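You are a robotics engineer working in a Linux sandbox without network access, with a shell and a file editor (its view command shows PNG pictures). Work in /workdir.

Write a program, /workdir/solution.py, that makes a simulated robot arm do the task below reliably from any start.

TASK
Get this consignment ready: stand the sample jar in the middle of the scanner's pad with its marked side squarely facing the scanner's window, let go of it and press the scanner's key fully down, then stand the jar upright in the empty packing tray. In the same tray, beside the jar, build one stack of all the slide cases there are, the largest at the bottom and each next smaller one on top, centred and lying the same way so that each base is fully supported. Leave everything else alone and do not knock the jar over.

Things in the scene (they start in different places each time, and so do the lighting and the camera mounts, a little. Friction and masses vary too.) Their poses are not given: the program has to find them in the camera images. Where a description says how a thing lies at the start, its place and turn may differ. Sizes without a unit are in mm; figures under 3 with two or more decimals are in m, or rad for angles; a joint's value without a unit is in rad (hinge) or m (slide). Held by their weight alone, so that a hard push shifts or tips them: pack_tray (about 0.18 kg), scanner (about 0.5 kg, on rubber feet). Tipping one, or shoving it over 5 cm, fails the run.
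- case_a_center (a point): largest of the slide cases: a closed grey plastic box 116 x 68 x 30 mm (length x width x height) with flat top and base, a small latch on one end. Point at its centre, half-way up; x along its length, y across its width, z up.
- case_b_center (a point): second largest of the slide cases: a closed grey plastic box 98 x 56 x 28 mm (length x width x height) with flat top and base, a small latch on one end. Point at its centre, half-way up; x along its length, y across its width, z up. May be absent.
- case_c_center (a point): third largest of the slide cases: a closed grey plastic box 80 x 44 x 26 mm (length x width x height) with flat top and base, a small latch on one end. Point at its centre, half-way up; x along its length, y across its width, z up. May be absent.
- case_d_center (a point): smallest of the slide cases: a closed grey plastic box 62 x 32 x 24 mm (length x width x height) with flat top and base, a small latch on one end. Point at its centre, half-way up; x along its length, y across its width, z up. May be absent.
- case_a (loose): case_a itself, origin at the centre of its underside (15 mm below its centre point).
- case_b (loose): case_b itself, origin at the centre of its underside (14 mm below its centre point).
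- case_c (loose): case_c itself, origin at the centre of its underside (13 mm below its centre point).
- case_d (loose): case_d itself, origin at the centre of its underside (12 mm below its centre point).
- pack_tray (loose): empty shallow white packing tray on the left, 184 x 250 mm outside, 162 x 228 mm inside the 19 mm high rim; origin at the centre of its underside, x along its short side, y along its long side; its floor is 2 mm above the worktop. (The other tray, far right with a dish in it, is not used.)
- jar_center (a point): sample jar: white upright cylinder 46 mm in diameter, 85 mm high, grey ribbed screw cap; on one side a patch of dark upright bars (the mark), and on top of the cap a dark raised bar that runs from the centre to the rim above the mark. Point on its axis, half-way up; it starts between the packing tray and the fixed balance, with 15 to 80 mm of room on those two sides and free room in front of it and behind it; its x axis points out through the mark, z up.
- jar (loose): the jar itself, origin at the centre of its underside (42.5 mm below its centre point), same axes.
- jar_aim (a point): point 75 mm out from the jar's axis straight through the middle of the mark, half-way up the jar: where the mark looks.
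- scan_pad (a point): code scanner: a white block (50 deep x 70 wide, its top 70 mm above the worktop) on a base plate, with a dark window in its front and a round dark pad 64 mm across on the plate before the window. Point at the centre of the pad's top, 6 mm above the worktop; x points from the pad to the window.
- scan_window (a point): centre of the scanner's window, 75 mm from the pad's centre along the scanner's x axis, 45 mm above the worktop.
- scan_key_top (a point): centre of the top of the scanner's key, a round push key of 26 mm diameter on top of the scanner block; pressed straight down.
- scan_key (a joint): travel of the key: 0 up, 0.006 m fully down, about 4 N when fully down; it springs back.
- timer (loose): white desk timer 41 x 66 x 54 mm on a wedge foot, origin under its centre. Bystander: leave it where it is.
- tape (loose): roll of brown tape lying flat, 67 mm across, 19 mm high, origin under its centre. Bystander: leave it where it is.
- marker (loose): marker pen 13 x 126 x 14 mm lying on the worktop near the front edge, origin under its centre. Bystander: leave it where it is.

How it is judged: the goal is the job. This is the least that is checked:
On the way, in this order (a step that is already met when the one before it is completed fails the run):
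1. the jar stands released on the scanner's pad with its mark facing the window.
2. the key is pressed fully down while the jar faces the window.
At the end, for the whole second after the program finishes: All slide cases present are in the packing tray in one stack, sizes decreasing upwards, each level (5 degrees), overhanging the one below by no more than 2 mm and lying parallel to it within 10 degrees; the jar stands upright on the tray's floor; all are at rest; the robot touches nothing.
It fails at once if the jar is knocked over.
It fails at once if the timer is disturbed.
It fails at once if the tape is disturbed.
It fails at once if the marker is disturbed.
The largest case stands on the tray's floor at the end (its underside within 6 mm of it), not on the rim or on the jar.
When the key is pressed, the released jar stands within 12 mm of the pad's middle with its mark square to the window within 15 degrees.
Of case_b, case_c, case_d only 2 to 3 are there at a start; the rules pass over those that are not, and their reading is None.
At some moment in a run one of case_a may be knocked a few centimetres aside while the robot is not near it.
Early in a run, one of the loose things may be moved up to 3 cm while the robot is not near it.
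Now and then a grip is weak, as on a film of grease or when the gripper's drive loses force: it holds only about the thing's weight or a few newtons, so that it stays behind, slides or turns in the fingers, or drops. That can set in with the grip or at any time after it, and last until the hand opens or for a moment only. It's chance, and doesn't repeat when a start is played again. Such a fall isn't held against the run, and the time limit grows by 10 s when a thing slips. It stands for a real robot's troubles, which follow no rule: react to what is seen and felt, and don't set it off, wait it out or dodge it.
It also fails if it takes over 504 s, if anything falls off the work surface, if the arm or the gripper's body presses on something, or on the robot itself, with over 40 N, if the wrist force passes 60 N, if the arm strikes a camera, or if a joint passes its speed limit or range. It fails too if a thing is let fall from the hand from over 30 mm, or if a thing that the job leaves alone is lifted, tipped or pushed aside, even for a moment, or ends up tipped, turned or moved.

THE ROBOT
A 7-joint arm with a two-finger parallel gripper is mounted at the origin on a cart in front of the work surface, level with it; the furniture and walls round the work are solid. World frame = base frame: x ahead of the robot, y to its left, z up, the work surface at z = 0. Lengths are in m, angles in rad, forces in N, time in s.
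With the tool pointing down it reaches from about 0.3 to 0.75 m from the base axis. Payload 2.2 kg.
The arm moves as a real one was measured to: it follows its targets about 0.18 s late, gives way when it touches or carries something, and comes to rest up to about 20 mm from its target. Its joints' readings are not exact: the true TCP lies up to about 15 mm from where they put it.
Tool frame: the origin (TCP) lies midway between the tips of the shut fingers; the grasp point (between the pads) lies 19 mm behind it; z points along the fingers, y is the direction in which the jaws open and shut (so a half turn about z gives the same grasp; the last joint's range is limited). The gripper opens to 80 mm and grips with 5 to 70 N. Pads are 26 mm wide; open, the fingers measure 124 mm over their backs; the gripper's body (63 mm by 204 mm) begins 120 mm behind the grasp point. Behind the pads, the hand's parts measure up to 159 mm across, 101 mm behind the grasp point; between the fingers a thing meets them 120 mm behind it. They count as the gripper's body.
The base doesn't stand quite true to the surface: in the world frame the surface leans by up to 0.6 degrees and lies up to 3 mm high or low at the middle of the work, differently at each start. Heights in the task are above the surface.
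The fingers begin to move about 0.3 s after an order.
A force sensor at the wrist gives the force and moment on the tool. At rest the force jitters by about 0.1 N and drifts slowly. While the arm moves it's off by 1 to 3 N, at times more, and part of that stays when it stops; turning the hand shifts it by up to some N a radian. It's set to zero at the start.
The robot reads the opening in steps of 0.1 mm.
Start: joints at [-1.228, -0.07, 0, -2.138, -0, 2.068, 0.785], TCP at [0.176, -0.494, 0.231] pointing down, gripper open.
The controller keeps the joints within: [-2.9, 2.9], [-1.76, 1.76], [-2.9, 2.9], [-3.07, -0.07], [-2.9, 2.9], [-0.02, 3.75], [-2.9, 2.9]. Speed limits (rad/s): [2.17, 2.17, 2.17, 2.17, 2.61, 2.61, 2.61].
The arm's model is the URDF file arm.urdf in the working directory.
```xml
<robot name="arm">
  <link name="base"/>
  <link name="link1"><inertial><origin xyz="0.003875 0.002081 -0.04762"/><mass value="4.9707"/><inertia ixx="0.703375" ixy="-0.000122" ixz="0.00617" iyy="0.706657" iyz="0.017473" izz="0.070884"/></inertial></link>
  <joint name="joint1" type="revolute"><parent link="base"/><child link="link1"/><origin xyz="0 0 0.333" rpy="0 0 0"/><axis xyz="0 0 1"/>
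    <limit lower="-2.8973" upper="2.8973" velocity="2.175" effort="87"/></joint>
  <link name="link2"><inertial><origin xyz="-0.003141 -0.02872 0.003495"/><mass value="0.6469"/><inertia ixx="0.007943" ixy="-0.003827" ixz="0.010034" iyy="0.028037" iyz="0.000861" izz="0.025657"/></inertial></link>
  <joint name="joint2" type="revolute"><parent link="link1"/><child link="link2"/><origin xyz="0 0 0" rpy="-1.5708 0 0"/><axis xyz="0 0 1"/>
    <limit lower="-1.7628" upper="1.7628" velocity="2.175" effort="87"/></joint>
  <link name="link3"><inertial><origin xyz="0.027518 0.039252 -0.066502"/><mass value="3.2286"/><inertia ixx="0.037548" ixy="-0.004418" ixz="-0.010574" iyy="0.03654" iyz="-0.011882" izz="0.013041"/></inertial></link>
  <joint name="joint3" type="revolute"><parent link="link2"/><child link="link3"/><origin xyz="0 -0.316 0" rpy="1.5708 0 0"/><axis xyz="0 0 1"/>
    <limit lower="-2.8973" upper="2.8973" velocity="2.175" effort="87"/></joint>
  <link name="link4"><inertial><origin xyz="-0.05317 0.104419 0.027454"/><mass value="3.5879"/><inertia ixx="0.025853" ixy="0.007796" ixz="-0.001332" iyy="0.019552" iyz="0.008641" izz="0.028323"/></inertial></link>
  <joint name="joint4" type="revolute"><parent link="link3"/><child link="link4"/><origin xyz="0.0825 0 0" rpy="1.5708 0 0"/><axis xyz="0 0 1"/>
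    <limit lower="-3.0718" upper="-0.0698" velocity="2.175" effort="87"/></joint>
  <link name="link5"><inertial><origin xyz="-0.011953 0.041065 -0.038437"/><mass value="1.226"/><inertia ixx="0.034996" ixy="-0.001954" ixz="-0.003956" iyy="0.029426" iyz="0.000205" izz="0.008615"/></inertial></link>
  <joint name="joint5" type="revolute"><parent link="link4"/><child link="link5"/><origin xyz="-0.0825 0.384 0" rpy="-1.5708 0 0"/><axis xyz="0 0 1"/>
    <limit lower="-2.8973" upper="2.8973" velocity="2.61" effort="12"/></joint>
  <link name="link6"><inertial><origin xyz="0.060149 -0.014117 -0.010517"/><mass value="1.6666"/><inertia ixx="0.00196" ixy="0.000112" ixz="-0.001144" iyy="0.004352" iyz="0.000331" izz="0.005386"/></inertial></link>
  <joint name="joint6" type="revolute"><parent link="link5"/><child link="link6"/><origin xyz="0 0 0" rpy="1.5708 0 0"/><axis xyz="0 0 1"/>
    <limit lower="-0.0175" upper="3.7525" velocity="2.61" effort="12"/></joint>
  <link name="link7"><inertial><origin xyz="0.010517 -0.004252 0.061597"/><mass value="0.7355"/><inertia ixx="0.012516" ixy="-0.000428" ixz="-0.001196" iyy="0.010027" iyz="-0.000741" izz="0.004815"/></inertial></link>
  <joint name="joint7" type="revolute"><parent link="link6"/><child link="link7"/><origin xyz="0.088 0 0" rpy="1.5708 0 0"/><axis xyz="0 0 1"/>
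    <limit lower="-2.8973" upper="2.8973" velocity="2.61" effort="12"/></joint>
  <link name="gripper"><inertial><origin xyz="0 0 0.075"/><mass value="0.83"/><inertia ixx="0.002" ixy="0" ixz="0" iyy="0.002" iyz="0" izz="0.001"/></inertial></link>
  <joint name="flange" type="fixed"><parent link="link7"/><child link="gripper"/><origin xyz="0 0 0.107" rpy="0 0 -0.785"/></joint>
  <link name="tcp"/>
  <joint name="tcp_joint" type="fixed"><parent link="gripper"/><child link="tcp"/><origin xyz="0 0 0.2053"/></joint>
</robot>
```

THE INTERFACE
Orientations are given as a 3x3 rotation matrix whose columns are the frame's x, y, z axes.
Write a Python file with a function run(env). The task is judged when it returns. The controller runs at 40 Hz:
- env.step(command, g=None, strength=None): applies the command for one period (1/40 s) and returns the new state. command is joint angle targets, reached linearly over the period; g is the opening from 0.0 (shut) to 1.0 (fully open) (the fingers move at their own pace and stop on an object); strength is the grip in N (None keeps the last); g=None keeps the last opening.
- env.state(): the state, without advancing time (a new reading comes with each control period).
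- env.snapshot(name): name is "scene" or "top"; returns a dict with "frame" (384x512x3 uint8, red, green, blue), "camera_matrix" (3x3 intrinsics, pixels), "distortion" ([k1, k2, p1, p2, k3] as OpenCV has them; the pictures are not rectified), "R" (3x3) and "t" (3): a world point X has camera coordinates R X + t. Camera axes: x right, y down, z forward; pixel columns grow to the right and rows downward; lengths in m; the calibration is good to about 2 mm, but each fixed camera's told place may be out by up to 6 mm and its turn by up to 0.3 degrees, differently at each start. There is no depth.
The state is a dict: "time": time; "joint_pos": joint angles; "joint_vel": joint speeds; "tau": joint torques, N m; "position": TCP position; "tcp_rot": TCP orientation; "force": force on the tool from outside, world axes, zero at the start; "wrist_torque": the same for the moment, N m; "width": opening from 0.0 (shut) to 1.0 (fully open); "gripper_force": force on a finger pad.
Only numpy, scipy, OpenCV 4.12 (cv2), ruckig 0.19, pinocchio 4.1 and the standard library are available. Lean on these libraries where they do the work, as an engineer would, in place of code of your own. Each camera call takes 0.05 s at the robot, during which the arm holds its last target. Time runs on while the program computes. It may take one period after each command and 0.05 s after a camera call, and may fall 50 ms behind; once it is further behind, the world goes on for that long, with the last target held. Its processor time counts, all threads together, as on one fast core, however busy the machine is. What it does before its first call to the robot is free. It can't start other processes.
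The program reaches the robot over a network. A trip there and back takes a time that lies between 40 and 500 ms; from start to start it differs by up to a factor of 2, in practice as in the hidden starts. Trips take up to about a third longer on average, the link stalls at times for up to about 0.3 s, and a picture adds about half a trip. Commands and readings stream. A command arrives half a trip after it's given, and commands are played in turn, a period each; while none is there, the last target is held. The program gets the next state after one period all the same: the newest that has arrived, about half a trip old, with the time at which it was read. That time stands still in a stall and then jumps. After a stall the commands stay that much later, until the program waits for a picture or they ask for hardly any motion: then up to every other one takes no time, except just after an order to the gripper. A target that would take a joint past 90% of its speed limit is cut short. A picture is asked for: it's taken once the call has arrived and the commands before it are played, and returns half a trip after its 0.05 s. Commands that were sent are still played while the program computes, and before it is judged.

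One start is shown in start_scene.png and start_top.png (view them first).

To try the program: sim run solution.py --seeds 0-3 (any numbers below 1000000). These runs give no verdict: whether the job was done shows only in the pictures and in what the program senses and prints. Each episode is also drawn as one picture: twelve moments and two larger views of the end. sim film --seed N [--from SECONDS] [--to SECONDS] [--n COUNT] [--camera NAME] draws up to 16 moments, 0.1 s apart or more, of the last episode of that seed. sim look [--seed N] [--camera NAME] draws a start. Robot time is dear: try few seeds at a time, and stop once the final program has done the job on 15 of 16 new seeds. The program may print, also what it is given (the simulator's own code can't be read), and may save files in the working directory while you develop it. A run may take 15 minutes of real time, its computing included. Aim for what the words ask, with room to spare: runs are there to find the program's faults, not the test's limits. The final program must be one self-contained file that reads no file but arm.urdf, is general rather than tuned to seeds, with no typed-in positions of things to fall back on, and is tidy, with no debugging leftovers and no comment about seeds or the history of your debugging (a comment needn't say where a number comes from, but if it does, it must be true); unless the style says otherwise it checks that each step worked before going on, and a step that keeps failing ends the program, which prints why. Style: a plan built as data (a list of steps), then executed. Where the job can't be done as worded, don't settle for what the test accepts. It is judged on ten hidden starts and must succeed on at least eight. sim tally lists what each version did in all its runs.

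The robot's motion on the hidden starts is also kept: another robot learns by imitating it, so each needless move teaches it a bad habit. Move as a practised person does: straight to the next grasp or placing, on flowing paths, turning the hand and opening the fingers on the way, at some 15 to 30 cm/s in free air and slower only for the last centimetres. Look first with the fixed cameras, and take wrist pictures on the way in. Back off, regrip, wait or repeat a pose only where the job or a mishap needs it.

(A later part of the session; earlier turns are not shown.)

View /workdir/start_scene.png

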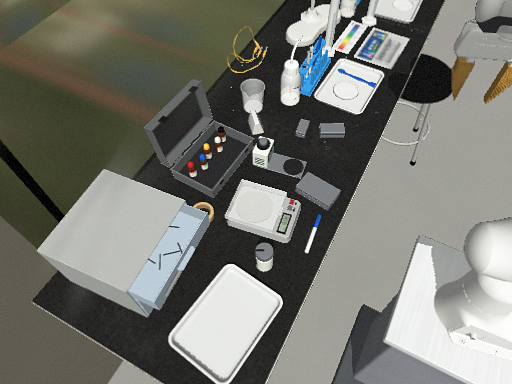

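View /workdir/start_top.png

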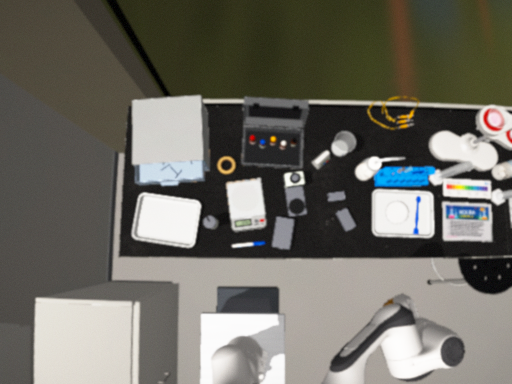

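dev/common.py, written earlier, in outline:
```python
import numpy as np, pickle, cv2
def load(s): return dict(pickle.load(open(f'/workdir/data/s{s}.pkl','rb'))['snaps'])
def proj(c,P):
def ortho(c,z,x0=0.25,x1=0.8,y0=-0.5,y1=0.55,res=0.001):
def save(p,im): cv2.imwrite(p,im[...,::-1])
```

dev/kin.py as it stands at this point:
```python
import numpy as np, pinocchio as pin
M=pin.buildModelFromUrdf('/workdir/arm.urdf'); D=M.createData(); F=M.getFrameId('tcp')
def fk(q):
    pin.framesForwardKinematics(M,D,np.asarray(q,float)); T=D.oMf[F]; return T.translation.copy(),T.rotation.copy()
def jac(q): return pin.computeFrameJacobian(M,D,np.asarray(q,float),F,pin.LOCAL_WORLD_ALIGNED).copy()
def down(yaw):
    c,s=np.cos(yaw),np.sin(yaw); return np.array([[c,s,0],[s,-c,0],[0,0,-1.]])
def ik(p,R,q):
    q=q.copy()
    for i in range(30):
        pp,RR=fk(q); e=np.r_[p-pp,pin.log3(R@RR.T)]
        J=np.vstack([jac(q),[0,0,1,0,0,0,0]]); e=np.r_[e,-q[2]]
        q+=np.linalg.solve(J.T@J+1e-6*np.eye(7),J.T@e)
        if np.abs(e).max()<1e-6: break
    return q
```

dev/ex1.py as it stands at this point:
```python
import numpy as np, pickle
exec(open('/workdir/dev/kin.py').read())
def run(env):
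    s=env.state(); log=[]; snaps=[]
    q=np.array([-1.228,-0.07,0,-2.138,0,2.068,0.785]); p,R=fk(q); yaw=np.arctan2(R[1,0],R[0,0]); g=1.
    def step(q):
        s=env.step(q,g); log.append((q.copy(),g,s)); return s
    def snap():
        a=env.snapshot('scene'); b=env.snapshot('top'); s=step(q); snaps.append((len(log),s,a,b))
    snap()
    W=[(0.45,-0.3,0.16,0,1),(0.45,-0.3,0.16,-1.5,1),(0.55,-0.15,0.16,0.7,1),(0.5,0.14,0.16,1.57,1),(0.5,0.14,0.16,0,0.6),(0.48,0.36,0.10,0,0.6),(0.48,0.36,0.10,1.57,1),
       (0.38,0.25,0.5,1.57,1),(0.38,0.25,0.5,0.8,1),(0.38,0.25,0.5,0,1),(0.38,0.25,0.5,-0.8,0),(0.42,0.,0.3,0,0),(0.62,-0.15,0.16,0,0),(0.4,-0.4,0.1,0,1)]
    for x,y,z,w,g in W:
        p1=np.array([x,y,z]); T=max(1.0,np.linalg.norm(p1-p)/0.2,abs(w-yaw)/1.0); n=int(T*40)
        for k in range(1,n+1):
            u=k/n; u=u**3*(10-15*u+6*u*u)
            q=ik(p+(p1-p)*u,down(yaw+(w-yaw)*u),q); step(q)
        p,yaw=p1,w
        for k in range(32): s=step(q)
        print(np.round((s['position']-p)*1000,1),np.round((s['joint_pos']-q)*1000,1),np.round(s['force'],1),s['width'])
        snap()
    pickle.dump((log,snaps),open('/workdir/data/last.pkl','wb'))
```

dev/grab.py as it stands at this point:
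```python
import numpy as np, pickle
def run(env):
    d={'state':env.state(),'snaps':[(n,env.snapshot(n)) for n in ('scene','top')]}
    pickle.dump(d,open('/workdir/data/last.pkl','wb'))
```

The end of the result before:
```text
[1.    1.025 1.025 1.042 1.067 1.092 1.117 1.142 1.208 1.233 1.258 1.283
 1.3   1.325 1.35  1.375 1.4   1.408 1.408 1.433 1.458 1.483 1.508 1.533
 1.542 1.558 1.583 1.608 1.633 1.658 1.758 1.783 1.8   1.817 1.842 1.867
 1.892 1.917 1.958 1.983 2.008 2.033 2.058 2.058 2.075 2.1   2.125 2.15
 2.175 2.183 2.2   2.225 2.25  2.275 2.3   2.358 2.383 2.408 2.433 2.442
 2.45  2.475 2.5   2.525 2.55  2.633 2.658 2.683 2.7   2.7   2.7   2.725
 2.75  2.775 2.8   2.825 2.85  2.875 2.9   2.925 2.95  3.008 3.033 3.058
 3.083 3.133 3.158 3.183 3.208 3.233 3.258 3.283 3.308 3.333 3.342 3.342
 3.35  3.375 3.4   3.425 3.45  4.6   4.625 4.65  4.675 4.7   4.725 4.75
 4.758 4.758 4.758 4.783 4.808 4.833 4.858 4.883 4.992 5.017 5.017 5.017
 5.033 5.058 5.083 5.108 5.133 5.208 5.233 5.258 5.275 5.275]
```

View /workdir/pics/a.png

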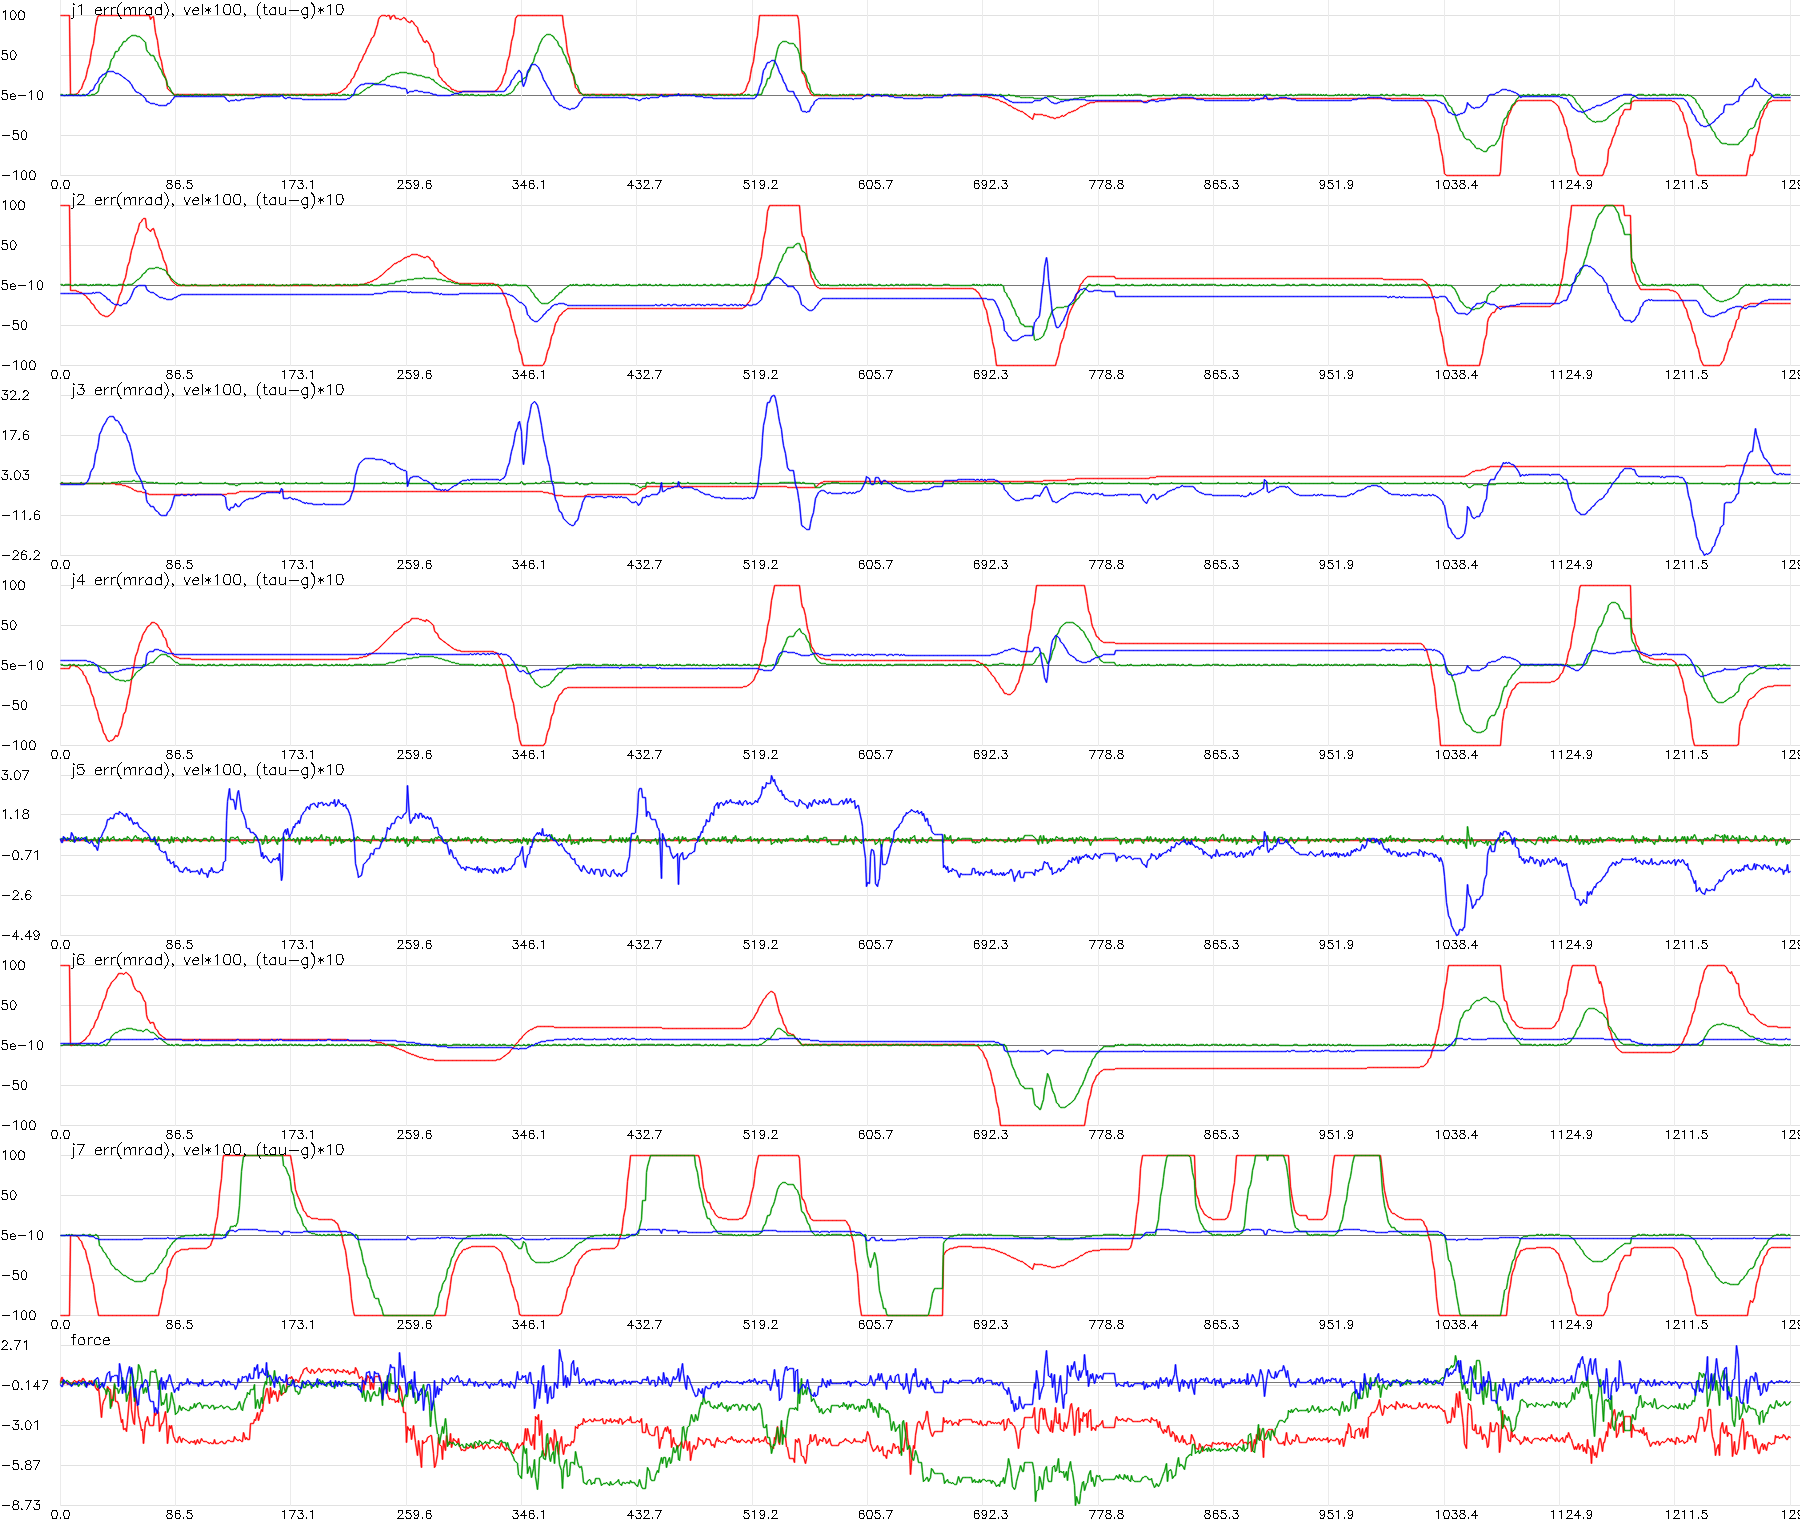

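```bash
cd /workdir; cat > dev/fit1.py <<'E'
import sys; sys.path.insert(0,'dev')
from common import *; from kin import *
np.set_printoptions(precision=3,suppress=True,linewidth=170)
log,snaps=pickle.load(open('data/ex1_0.pkl','rb'))
G=M.getFrameId('gripper')
for fr in (G,F):
  A=[];b=[]
  for n,s,_,_ in snaps:
    qc=log[n-1][0]; q=s['joint_pos']; e=qc-q
    J=pin.computeFrameJacobian(M,D,q,fr,pin.LOCAL_WORLD_ALIGNED).copy()
    g=pin.computeGeneralizedGravity(M,D,q).copy()
    A.append(np.c_[np.diag(e),J[:3].T@J[:3]@e,J[3:].T@J[3:]@e,J[2]]); b.append(s['tau']-g)
  A=np.vstack(A);b=np.concatenate(b)
  x=np.linalg.lstsq(A,b,rcond=None)[0]; print(x, np.std((A@x-b).reshape(-1,7),0))
  print((b-A@x).reshape(-1,7))
print(b.reshape(-1,7))
E
python3 dev/fit1.py
```

```text
[  44.502   30.094   42.013   20.044 -228.616   27.873   11.83   541.322   13.179   -0.543] [0.09  0.103 0.078 0.147 0.03  0.039 0.01 ]
[[-0.055 -0.076 -0.051  0.023  0.006 -0.003 -0.054]
 [-0.004 -0.037 -0.019 -0.18  -0.014 -0.035 -0.04 ]
 [-0.121 -0.051 -0.137 -0.18   0.026 -0.039 -0.058]
 [-0.237 -0.001 -0.206 -0.208 -0.022 -0.026 -0.074]
 [-0.036 -0.05  -0.036 -0.105 -0.037  0.026 -0.059]
 [-0.197 -0.044 -0.19  -0.097  0.012  0.031 -0.076]
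 [-0.217 -0.017 -0.155 -0.337  0.003 -0.057 -0.063]
 [-0.139 -0.019 -0.082 -0.34  -0.038 -0.075 -0.062]
 [ 0.143 -0.23   0.102  0.099  0.072  0.032 -0.06 ]
 [-0.089 -0.24  -0.116  0.07   0.015  0.024 -0.041]
 [-0.068 -0.229 -0.126  0.063  0.031  0.039 -0.074]
 [-0.076 -0.225 -0.098  0.048  0.03   0.022 -0.07 ]
 [-0.036 -0.137 -0.084  0.058 -0.004  0.064 -0.057]
 [-0.091  0.125 -0.013 -0.248 -0.026 -0.021 -0.061]
 [-0.06  -0.022  0.002  0.002 -0.03   0.036 -0.052]]
[  63.055   38.685   37.481   37.202 -228.804   22.439   16.91   217.098    7.982    0.897] [0.149 0.326 0.142 0.154 0.065 0.077 0.015]
[[-0.055  0.107 -0.051 -0.243  0.006 -0.079 -0.054]
 [-0.201  0.18  -0.206 -0.436 -0.021 -0.153 -0.028]
 [-0.401  0.166 -0.405 -0.436  0.114 -0.157 -0.048]
 [-0.07   0.035  0.021 -0.254 -0.091 -0.11  -0.083]
 [-0.262 -0.229 -0.259 -0.198 -0.038  0.032 -0.045]
 [-0.339 -0.218 -0.319 -0.192  0.079  0.037 -0.073]
 [-0.307 -0.009 -0.252 -0.408  0.066 -0.143 -0.061]
 [-0.056  0.006 -0.014 -0.421 -0.09  -0.162 -0.064]
 [-0.016 -0.669 -0.287 -0.002  0.101  0.021 -0.031]
 [-0.19  -0.672 -0.3   -0.034  0.007  0.012 -0.03 ]
 [-0.169 -0.667 -0.309 -0.039  0.023  0.026 -0.063]
 [-0.176 -0.711 -0.281 -0.023  0.021  0.009 -0.059]
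 [ 0.19  -0.389  0.031 -0.076 -0.009 -0.031 -0.052]
 [-0.071 -0.188 -0.074 -0.119 -0.062 -0.055 -0.059]
 [ 0.028  0.152 -0.01  -0.242 -0.077  0.036 -0.049]]
[[-0.055 -1.064 -0.051  0.562  0.006  0.137 -0.054]
 [-0.183 -1.159 -0.416  1.347 -0.15   0.643 -0.419]
 [-0.594 -1.173 -0.785  1.348  0.179  0.639  0.442]
 [ 0.426 -1.051  0.134  1.375 -0.134 -0.291 -0.445]
 [-0.278 -2.535 -0.496 -0.371 -0.174  0.746 -0.439]
 [-0.451 -2.504 -0.542 -0.4    0.175  0.713  0.427]
 [-0.499 -1.707 -0.356  1.26   0.168  0.446  0.392]
 [ 0.016 -1.67   0.135  1.211 -0.166  0.414 -0.436]
 [-0.683 -1.448 -0.402  1.821 -0.075 -0.772 -0.445]
 [-0.698 -1.447 -0.44   1.782 -0.072 -0.783  0.465]
 [-0.677 -1.444 -0.448  1.793 -0.057 -0.738  0.432]
 [-0.684 -1.524 -0.419  1.871 -0.058 -0.659  0.434]
 [-0.186 -2.284  0.327  0.026 -0.094  0.739 -0.436]
 [-0.395 -1.973  0.245  1.367 -0.116  0.066 -0.432]
 [-0.315 -1.819  0.338 -0.481 -0.148  0.747 -0.426]]
```

```bash
cd /workdir; cat > dev/fit1.py <<'E'
import sys; sys.path.insert(0,'dev')
from common import *; from kin import *
np.set_printoptions(precision=3,suppress=True,linewidth=170)
log,snaps=pickle.load(open('data/ex1_0.pkl','rb'))
G=M.getFrameId('gripper')
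for dz in (-0.05,0,0.02,0.05,0.1):
  A=[];b=[];K=[]
  for n,s,_,_ in snaps:
    qc=log[n-1][0]; q=s['joint_pos']; e=qc-q
    J=pin.computeFrameJacobian(M,D,q,G,pin.LOCAL_WORLD_ALIGNED).copy(); R=fk(q)[1]
    J[:3]-=pin.skew(R[:,2]*dz)@J[3:]
    g=pin.computeGeneralizedGravity(M,D,q).copy()
    A.append(np.c_[np.diag(e)[:,[0,1,2,3,5,6]],J[:3].T@J[:3]@e,J[3:].T@J[3:]@e,J[2],np.eye(7),g,J[3:].T@np.cross(R[:,0],[0,0,1]),J[3:].T@np.cross(R[:,1],[0,0,1])]); b.append(s['tau']-g)
    K.append((np.diag([40,30,50,25,35,25,10])+J.T@np.diag([750,750,750,15,15,15])@J)@e)
  A=np.vstack(A);b=np.concatenate(b)
  x=np.linalg.lstsq(A,b,rcond=None)[0]; print(dz,x, np.std((A@x-b).reshape(-1,7),0))
  if dz==0: print((A[:,:8]@x[:8]).reshape(-1,7))
E
python3 dev/fit1.py
```

```text
-0.05 [ 33.53   17.694  49.929  26.223  25.189  10.214 456.217  14.652   1.922  -0.134   0.1    -0.113  -0.398   0.003  -0.14   -0.062  -0.028  -0.023  -0.008] [0.042 0.075 0.042 0.061 0.017 0.059 0.01 ]
0 [ 34.881  26.638  49.518  25.665  26.253  10.609 425.27   14.251   5.652  -0.14    0.981  -0.122  -1.246   0.035  -0.345  -0.062  -0.063  -0.026  -0.005] [0.042 0.087 0.038 0.063 0.021 0.015 0.01 ]
[[-0.    -1.045 -0.     0.638 -0.     0.171 -0.   ]
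 [-0.086 -1.17  -0.322  1.516 -0.142  0.653 -0.374]
 [-0.452 -1.171 -0.637  1.517  0.168  0.653  0.5  ]
 [ 0.581 -1.046  0.28   1.581 -0.129 -0.271 -0.371]
 [-0.136 -2.355 -0.377 -0.211 -0.143  0.786 -0.374]
 [-0.279 -2.333 -0.376 -0.242  0.174  0.751  0.5  ]
 [-0.293 -1.64  -0.212  1.539  0.177  0.481  0.453]
 [ 0.18  -1.609  0.24   1.5   -0.141  0.47  -0.372]
 [-0.6   -1.088 -0.317  1.776 -0.111 -0.764 -0.375]
 [-0.56  -1.08  -0.291  1.767 -0.086 -0.767  0.505]
 [-0.559 -1.088 -0.289  1.784 -0.086 -0.738  0.505]
 [-0.559 -1.163 -0.289  1.865 -0.086 -0.647  0.504]
 [-0.061 -2.052  0.479  0.066 -0.096  0.758 -0.376]
 [-0.182 -1.954  0.359  1.551 -0.096  0.081 -0.367]
 [-0.143 -1.798  0.428 -0.386 -0.129  0.767 -0.371]]
0.02 [ 35.585  29.378  49.453  26.072  26.287  10.81  406.901  14.047   7.015  -0.144   1.281  -0.128  -1.545   0.047  -0.421  -0.062  -0.076  -0.028  -0.003] [0.042 0.095 0.039 0.065 0.025 0.025 0.01 ]
0.05 [ 36.722  32.534  49.445  27.185  26.     11.129 375.757  13.723   8.85   -0.151   1.665  -0.138  -1.938   0.062  -0.525  -0.061  -0.094  -0.031  -0.   ] [0.046 0.11  0.046 0.07  0.031 0.045 0.01 ]
0.1 [ 38.648  35.493  49.618  29.899  24.898  11.653 320.258  13.191  11.279  -0.163   2.132  -0.156  -2.438   0.081  -0.667  -0.06   -0.117  -0.036   0.004] [0.057 0.14  0.066 0.077 0.038 0.068 0.01 ]
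```

```bash
cd /workdir; cat > dev/fit2.py <<'E'
import sys; sys.path.insert(0,'dev')
from common import *; from kin import *
from scipy.signal import savgol_filter
np.set_printoptions(precision=3,suppress=True,linewidth=170)
log,snaps=pickle.load(open(sys.argv[1],'rb'))
G=M.getFrameId('gripper')
S={k:np.array([l[2][k] for l in log]) for k in log[0][2]}
t,i=np.unique(S['time'],return_index=True)
T=np.arange(t[0],t[-1],0.025)
f=lambda a:np.array([np.interp(T,t,a[i,j]) for j in range(7)]).T
q,v,tau=f(S['joint_pos']),f(S['joint_vel']),f(S['tau'])
gap=np.array([np.abs(t-x).min() for x in T]); ok=np.convolve(gap>0.04,np.ones(9),'same')==0
a=savgol_filter(v,7,2,deriv=1,delta=0.025,axis=0)
r=np.array([tau[k]-pin.rnea(M,D,q[k],v[k],a[k]) for k in range(len(T))])
Jz=np.array([jac(x)[2] for x in q])
im=np.full((900,1800,3),255,np.uint8)
for j in range(7):
    m=ok&(np.abs(v[:,j])>0.02)
    if m.sum()>20:
        A=np.c_[np.sign(v[m,j]),v[m,j],a[m,j],np.ones(m.sum())]
        x=np.linalg.lstsq(A,r[m,j],rcond=None)[0]; print(j+1,x,np.std(A@x-r[m,j]),m.sum())
    ox,oy=225+450*(j%4),225+450*(j//4)
    cv2.line(im,(ox-210,oy),(ox+210,oy),(0,0,0));cv2.line(im,(ox,oy-210),(ox,oy+210),(0,0,0))
    for k in np.where(ok)[0]:
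        if abs(v[k,j])<0.5: cv2.circle(im,(int(ox+400*v[k,j]),int(oy-70*r[k,j])),1,(255,0,0) if a[k,j]>0 else (0,0,255))
save('pics/a.png',im)
for n,s,_,_ in snaps:
    qc=log[n-1][0]; q=s['joint_pos']; e=qc-q
    J=pin.computeFrameJacobian(M,D,q,G,pin.LOCAL_WORLD_ALIGNED).copy()
    g=pin.computeGeneralizedGravity(M,D,q).copy()
    Ke=(np.diag([40,30,50,25,35,25,10])+J.T@np.diag([400,400,400,15,15,15])@J)@e
    print(Ke, s['tau']-g-Ke, J[2,[1,3,5]])
E
python3 dev/fit2.py data/ex1_0.pkl
```

View /workdir/pics/a.png

```text
1 [ 0.708  0.572  0.184 -0.117] 0.15320850036796152 387
2 [ 1.109  0.141  0.322 -2.087] 0.2149708924509223 291
4 [0.935 0.09  0.116 0.58 ] 0.22386800181544808 336
6 [ 0.763  0.033  0.048 -0.019] 0.03273182857002542 246
7 [ 0.443  0.046  0.044 -0.   ] 0.03746981514164355 691
[-0.    -1.027 -0.     0.609  0.     0.171 -0.   ] [-0.055 -0.037 -0.051 -0.048  0.006 -0.034 -0.054] [-0.526  0.464  0.087]
[-0.05  -1.128 -0.294  1.456 -0.148  0.64  -0.374] [-0.133 -0.031 -0.122 -0.109 -0.002  0.003 -0.045] [-0.538  0.438  0.086]
[-0.45  -1.129 -0.642  1.456  0.178  0.64   0.504] [-0.144 -0.045 -0.142 -0.108  0.001 -0.    -0.061] [-0.538  0.438  0.086]
[ 0.603 -0.97   0.278  1.495 -0.137 -0.268 -0.374] [-0.177 -0.081 -0.143 -0.12   0.003 -0.023 -0.071] [-0.568  0.443  0.088]
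[-0.099 -2.399 -0.347 -0.185 -0.148  0.783 -0.374] [-0.178 -0.136 -0.15  -0.186 -0.026 -0.037 -0.065] [-0.526  0.436  0.085]
[-0.287 -2.376 -0.39  -0.216  0.183  0.748  0.503] [-0.164 -0.127 -0.152 -0.184 -0.008 -0.036 -0.076] [-0.526  0.436  0.086]
[-0.31  -1.583 -0.225  1.471  0.186  0.471  0.455] [-0.189 -0.125 -0.132 -0.212 -0.018 -0.025 -0.063] [-0.598  0.424  0.087]
[ 0.188 -1.553  0.251  1.434 -0.149  0.46  -0.374] [-0.171 -0.117 -0.117 -0.223 -0.017 -0.046 -0.062] [-0.598  0.424  0.087]
[-0.601 -0.97  -0.272  1.678 -0.103 -0.745 -0.373] [-0.082 -0.478 -0.13   0.143  0.028 -0.027 -0.072] [-0.456  0.454  0.089]
[-0.591 -0.962 -0.297  1.669 -0.087 -0.747  0.509] [-0.107 -0.485 -0.143  0.113  0.015 -0.036 -0.044] [-0.456  0.454  0.089]
[-0.59  -0.97  -0.296  1.686 -0.087 -0.719  0.509] [-0.086 -0.474 -0.153  0.107  0.031 -0.019 -0.077] [-0.456  0.454  0.089]
[-0.59  -1.045 -0.295  1.765 -0.088 -0.63   0.508] [-0.094 -0.479 -0.124  0.106  0.03  -0.03  -0.073] [-0.456  0.454  0.089]
[-0.084 -2.106  0.495  0.085 -0.101  0.761 -0.377] [-0.102 -0.179 -0.168 -0.059  0.007 -0.022 -0.059] [-0.426  0.475  0.085]
[-0.195 -1.875  0.382  1.472 -0.101  0.079 -0.369] [-0.199 -0.098 -0.137 -0.105 -0.016 -0.014 -0.063] [-0.637  0.455  0.088]
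[-0.162 -1.835  0.448 -0.355 -0.136  0.759 -0.373] [-0.152  0.016 -0.11  -0.125 -0.012 -0.012 -0.053] [-0.571  0.417  0.086]
```

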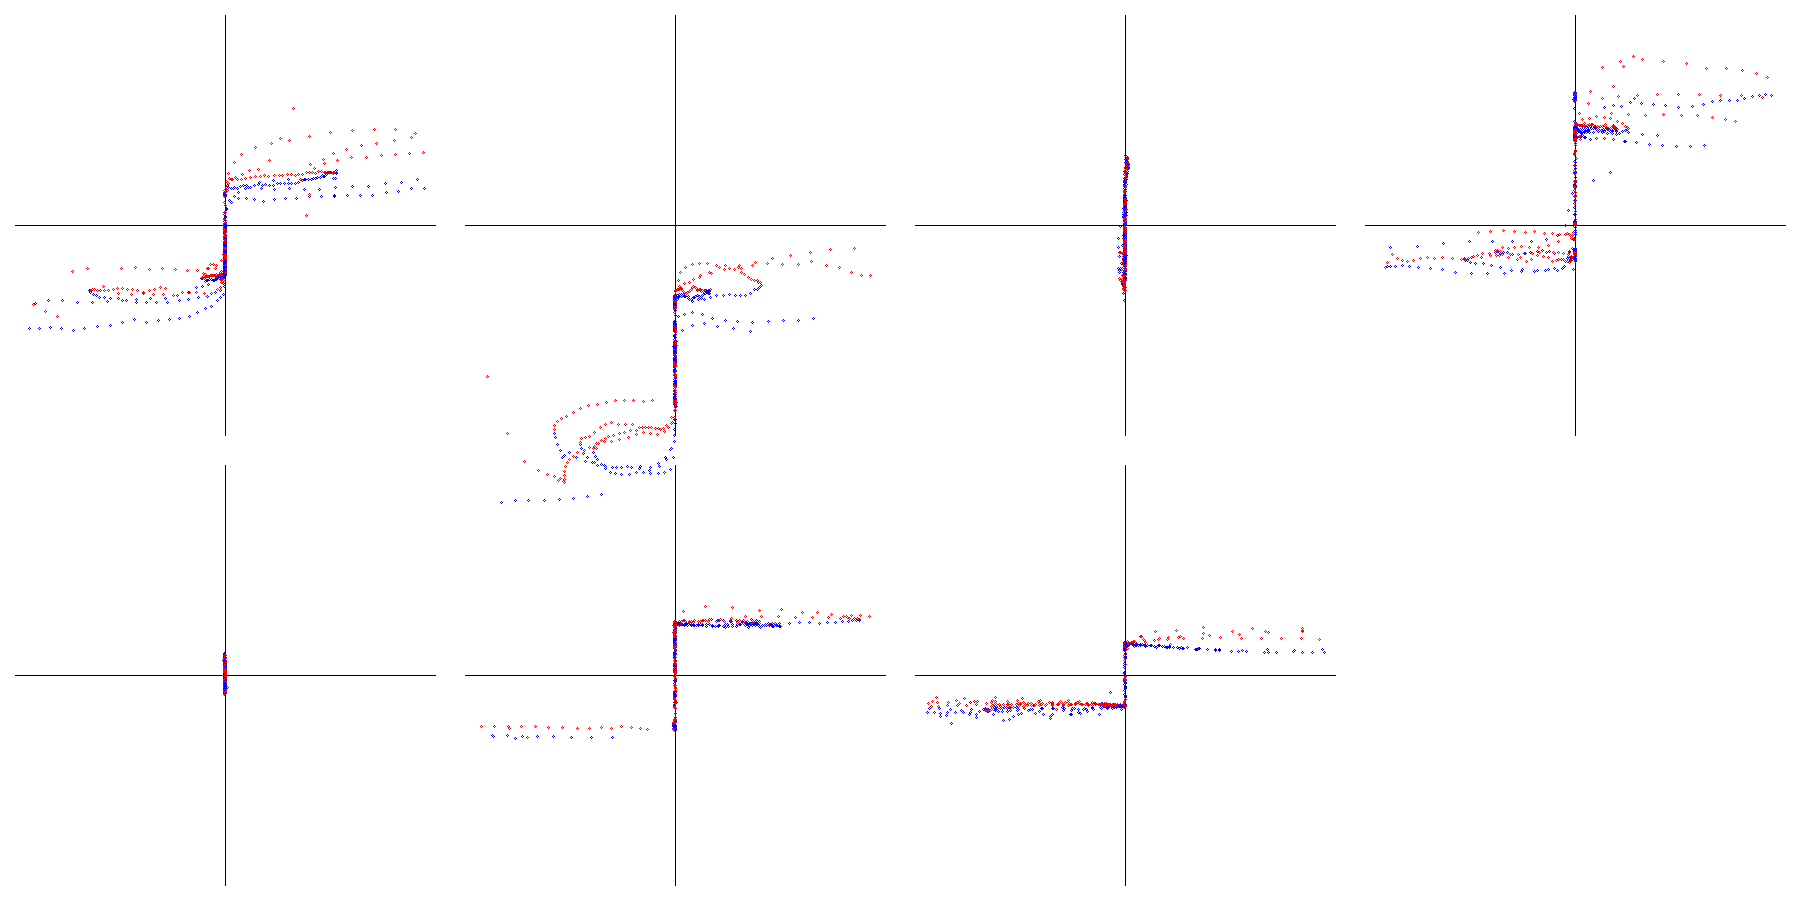

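```bash
cd /workdir; cat > dev/ex2.py <<'E'
import numpy as np, pickle
exec(open('/workdir/dev/kin.py').read())
G=M.getFrameId('gripper')
KQ=np.diag([40,30,50,25,35,25,10.]);KX=np.diag([400,400,400,15,15,15.]);DQ=np.diag([4,6,5,5,3,2,1.]);DX=np.diag([37,37,37,2,2,2.])
UP=np.array([.72,-.97,.85,1.48,.7,.78,.505]);DN=np.array([-.6,-2.8,-.8,-.3,-.7,-.76,-.374])
ARM=np.array([.18,.3,.15,.12,.05,.05,.045])
def run(env):
    s=env.state(); log=[]; snaps=[]
    st=dict(q=s['joint_pos'].copy(),s=np.array([0,.9,0,0,0,.2,0]),g=1.)
    def step(q,v=np.zeros(7),a=np.zeros(7)):
        dq=q-st['q']; st['q']=q
        st['s']=st['s']+(np.sign(dq)-st['s'])*np.minimum(1-np.exp(-np.abs(dq)/3e-4),0.35)
        J=pin.computeFrameJacobian(M,D,q,G,pin.LOCAL_WORLD_ALIGNED).copy()
        tau=(UP+DN)/2+(UP-DN)/2*st['s']+(DQ+J.T@DX@J)@v+pin.rnea(M,D,q,v,a)-pin.computeGeneralizedGravity(M,D,q)+ARM*a
        qc=q+np.linalg.solve(KQ+J.T@KX@J,tau)
        s=env.step(qc,st['g']); log.append((qc.copy(),st['g'],s,q.copy())); return s
    def snap():
        a=env.snapshot('scene'); s0=env.state(); b=env.snapshot('top'); s=step(st['q']); snaps.append((len(log),s,a,b)); return s0,s
    def play(Q):
        Q=np.array([st['q']]+Q+[Q[-1]]); V=np.gradient(Q,0.025,axis=0); A=np.gradient(V,0.025,axis=0)
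        for k in range(1,len(Q)): step(Q[k],V[k],A[k])
        for k in range(4): step(Q[-1])
    snap()
    p,R=fk(st['q']); yaw=np.arctan2(R[1,0],R[0,0]); tilt=0
    W=[(0.42,0.16,0.15,-1.57,0,1),(0.42,0.16,0.115,-1.57,0,1),(0.55,-0.12,0.15,-0.7,0,.7),(0.66,-0.16,0.14,0.,0,0),(0.48,0.42,0.13,1.57,0,0.6),(0.48,0.33,0.05,1.57,0,0.9),(0.48,0.33,0.15,0.5,0,0.9),(0.45,0.2,0.15,1.57,0,0.9),(0.4,-0.4,0.09,1,0,1),(0.6,-0.35,0.09,-1,0,.6),
       (0.42,0.1,0.5,-1.57,0.6,1),(0.42,0.15,0.55,-1.57,0.9,.5),(0.42,0.15,0.55,0,0.9,1),(0.42,0.15,0.55,0.8,0.9,1),(0.45,0.0,0.3,1.57,0,1)]
    for x,y,z,w,tl,st['g'] in W:
        p1=np.array([x,y,z]); T=max(.9,np.linalg.norm(p1-p)/0.2,abs(w-yaw)/1.0,abs(tl-tilt)/.4); n=int(T*40); Q=[];q=st['q']
        for k in range(1,n+1):
            u=k/n; u=u**3*(10-15*u+6*u*u)
            q=ik(p+(p1-p)*u,pin.exp3(np.array([tilt+(tl-tilt)*u,0,0]))@down(yaw+(w-yaw)*u),q); Q.append(q)
        play(Q)
        p,yaw,tilt=p1,w,tl
        s0,s=snap()
        print(np.round((s0['position']-p)*1000,1),np.round((s['position']-p)*1000,1),np.round((s['joint_pos']-q)*1000,1),np.round(s['force'],1),s['width'])
    q0=st['q']; u=np.linspace(0,1,120)[1:]
    play([q0+np.array([0,0,.12,0,.2,0,0])*np.sin(2*np.pi*x)*np.sin(np.pi*x)**2 for x in u]); snap()
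    pickle.dump((log,snaps),open('/workdir/data/last.pkl','wb'))
E
sim run dev/ex2.py --seeds 1; mv data/last.pkl data/ex2_1.pkl; python3 dev/fit2.py data/ex2_1.pkl
```

```text
seed 1: ran (52.7 s, 0.06 s of it while the program computed)
  peaks (forces smoothed over 0.04 s; joint_speed as a share of its limit): {'wrist_N': 1.44, 'joint_speed': 0.86}
  printed:
    [-1.1 -1.1 -0. ] [-1.1 -1.1 -0. ] [-1.4 -1.7  0.  -1.   0.  -3.9 -0.8] [-0.7 -0.4  0.2] 1.000695652173913
    [-1.1 -1.1  0.2] [-1.1 -1.1  0.2] [-1.4 -2.   0.  -0.9  0.  -4.4 -0.8] [-0.6 -0.3  0.4] 1.000695652173913
    [-0.2  0.7  0. ] [-0.2  0.5 -0. ] [ 0.9 -0.4 -0.  -0.5  0.  -0.3  0.3] [ 1.   1.  -0.1] 0.699391304347826
    [-0.5  0.6 -0.4] [ 0.1  0.5 -0.4] [ 0.7  0.3 -0.  -0.5  0.   1.  -1.2] [0.8 2.9 0.3] 0.005478260869565217
    [ 0.5 -1.   0.1] [ 0.5 -1.   0.1] [-1.7 -1.2 -0.  -1.7  0.   0.8 -1.1] [-2.4  4.6  0.4] 0.6007826086956521
    [ 1.   0.2 -0.6] [ 0.9  0.2 -0.7] [-0.5  3.5 -0.1  3.5  0.  -0.3 -0.5] [-2.1  4.5 -0. ] 0.9002608695652173
    [ 0.8 -0.1 -0.8] [ 0.8 -0.1 -0.8] [-0.8  3.3 -0.1  2.5  0.   0.2  1.1] [ 0.4  3.8 -0. ] 0.9002608695652173
    [-0.  -0.   0.2] [-0.1 -0.1  0.2] [-0.  -0.7 -0.1 -0.3  0.  -0.3 -1.8] [-1.7  4.7  0. ] 0.9002608695652173
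    [0.5 1.1 0.3] [0.5 1.  0.3] [ 2.1 -0.7 -0.1  0.1  0.  -1.9  1.1] [-0.6  4.5  0.1] 1.000695652173913
    [-0.2  0.4 -0.3] [-0.2  0.4 -0.2] [ 0.5 -0.3 -0.1 -1.   0.   0.1  0.7] [0.7 0.5 0.3] 0.6007826086956521
    [-1.5 -1.7 -2. ] [-1.5 -1.7 -2. ] [ 0.5 -3.9 -0.1 -5.  -8.   0.8  0.4] [-1.  -0.8 -1.4] 1.000695652173913
    [-1.1 -0.9 -2.6] [-1.2 -0.9 -2.7] [ 2.5 -3.6 -0.1 -3.9 -9.7  2.5  1.3] [-0.7 -1.1 -2.4] 0.5003478260869565
    [-1.5 -1.  -2.2] [-1.5 -1.  -2.2] [ 1.3 -5.4 -0.1 -5.4 -8.4  2.5 -4.7] [0.6 1.  0.1] 1.000695652173913
    [-1.4 -0.9 -2.1] [-1.4 -0.9 -2.1] [ 1.  -5.5 -0.1 -5.7 -7.5  2.5 -6. ] [-0.4  2.2  1.3] 1.000695652173913
    [-0.8 -0.4 -0.4] [-0.7 -0.4 -0.5] [-0.7 -1.6 -0.1 -2.5 -0.2  0.4 -0.9] [-2.5  4.5  0.5] 1.000695652173913
seed 1 drawn, picture: /workdir/pics/film_28_1.png
1 run
1 [0.785 0.254 0.185 0.066] 0.10480811719653628 588
2 [ 0.979  0.367  0.49  -1.944] 0.2860439072857455 569
3 [0.651 0.468 0.228 0.172] 0.04668019030367919 91
4 [0.888 0.123 0.147 0.603] 0.149264779490543 594
5 [0.696 0.283 0.004 0.247] 0.16674861548647205 269
6 [ 0.762  0.047 -0.002  0.017] 0.07188044646029514 588
7 [ 0.438  0.041  0.049 -0.002] 0.0409450538799784 657
[ 0.06  -1.061  0.025  0.59   0.     0.164  0.065] [ 0.172 -0.081  0.222 -0.06   0.001 -0.007 -0.128] [-0.526  0.464  0.087]
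[ 0.899 -0.959  0.145  1.646 -0.025  0.959  0.504] [-0.074  0.085 -0.091 -0.058  0.004 -0.009 -0.049] [-0.449  0.428  0.088]
[ 0.899 -0.93   0.146 -0.156 -0.032  0.965  0.503] [-0.077  0.099 -0.088 -0.091 -0.012  0.003 -0.069] [-0.449  0.407  0.088]
[-0.753 -0.964 -0.09   1.522 -0.023 -0.738 -0.369] [ 0.088  0.052  0.096 -0.065  0.005 -0.006 -0.083] [-0.563  0.44   0.088]
[-0.792 -1.079 -0.117  1.559 -0.012 -0.775 -0.332] [ 0.134  0.018  0.119 -0.047  0.004 -0.032 -0.056] [-0.679  0.461  0.088]
[ 1.068 -0.91   0.288  1.547 -0.01  -0.77  -0.371] [-0.197  0.03  -0.142 -0.066 -0.002 -0.017 -0.081] [-0.637  0.448  0.088]
[-0.489 -1.221  0.119 -0.405 -0.026  0.776 -0.37 ] [-0.187  0.074 -0.124 -0.099 -0.008 -0.009 -0.062] [-0.583  0.398  0.088]
[-0.412 -3.113  0.182  1.494 -0.032 -0.758  0.464] [-0.126  0.05  -0.107 -0.089 -0.024 -0.024 -0.072] [-0.583  0.444  0.088]
[-0.611 -2.741  0.018 -0.309 -0.006  0.786 -0.332] [-0.095  0.081 -0.088 -0.077  0.019 -0.019 -0.069] [-0.492  0.431  0.088]
[-0.945 -0.906 -0.229  1.464 -0.019 -0.699 -0.372] [ 0.232  0.03   0.228 -0.091 -0.016 -0.007 -0.074] [-0.566  0.414  0.088]
[ 0.618 -1.036 -0.039  1.58  -0.023 -0.735  0.493] [ 0.225  0.024  0.186 -0.088  0.006 -0.023 -0.053] [-0.694  0.451  0.088]
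[ 0.781 -2.712  0.085  1.809  1.15  -0.699  0.474] [ 0.015  0.01   0.046  0.033  0.065 -0.04  -0.028] [-0.414  0.454  0.065]
[-0.745 -2.668 -0.084 -0.026  1.225 -0.755  0.229] [ 0.017  0.004  0.041  0.018  0.064 -0.02  -0.02 ] [-0.408  0.446  0.044]
[-0.684 -2.426 -0.037 -0.115  1.138 -0.762 -0.271] [ 0.011 -0.001  0.024  0.032  0.06  -0.027 -0.15 ] [-0.408  0.446  0.044]
[-0.673 -2.426 -0.03  -0.107  1.097 -0.763 -0.24 ] [ 0.004  0.005  0.038  0.026  0.066 -0.03  -0.146] [-0.408  0.446  0.044]
[ 0.819 -0.97   0.105 -0.103 -0.679  0.821 -0.364] [ 0.008  0.054 -0.013 -0.011  0.017 -0.02  -0.073] [-0.449  0.478  0.088]
[ 0.442 -0.98   0.843 -0.095  0.744  0.807 -0.313] [-0.012  0.048 -0.004 -0.001  0.02  -0.026 -0.048] [-0.449  0.478  0.088]
```

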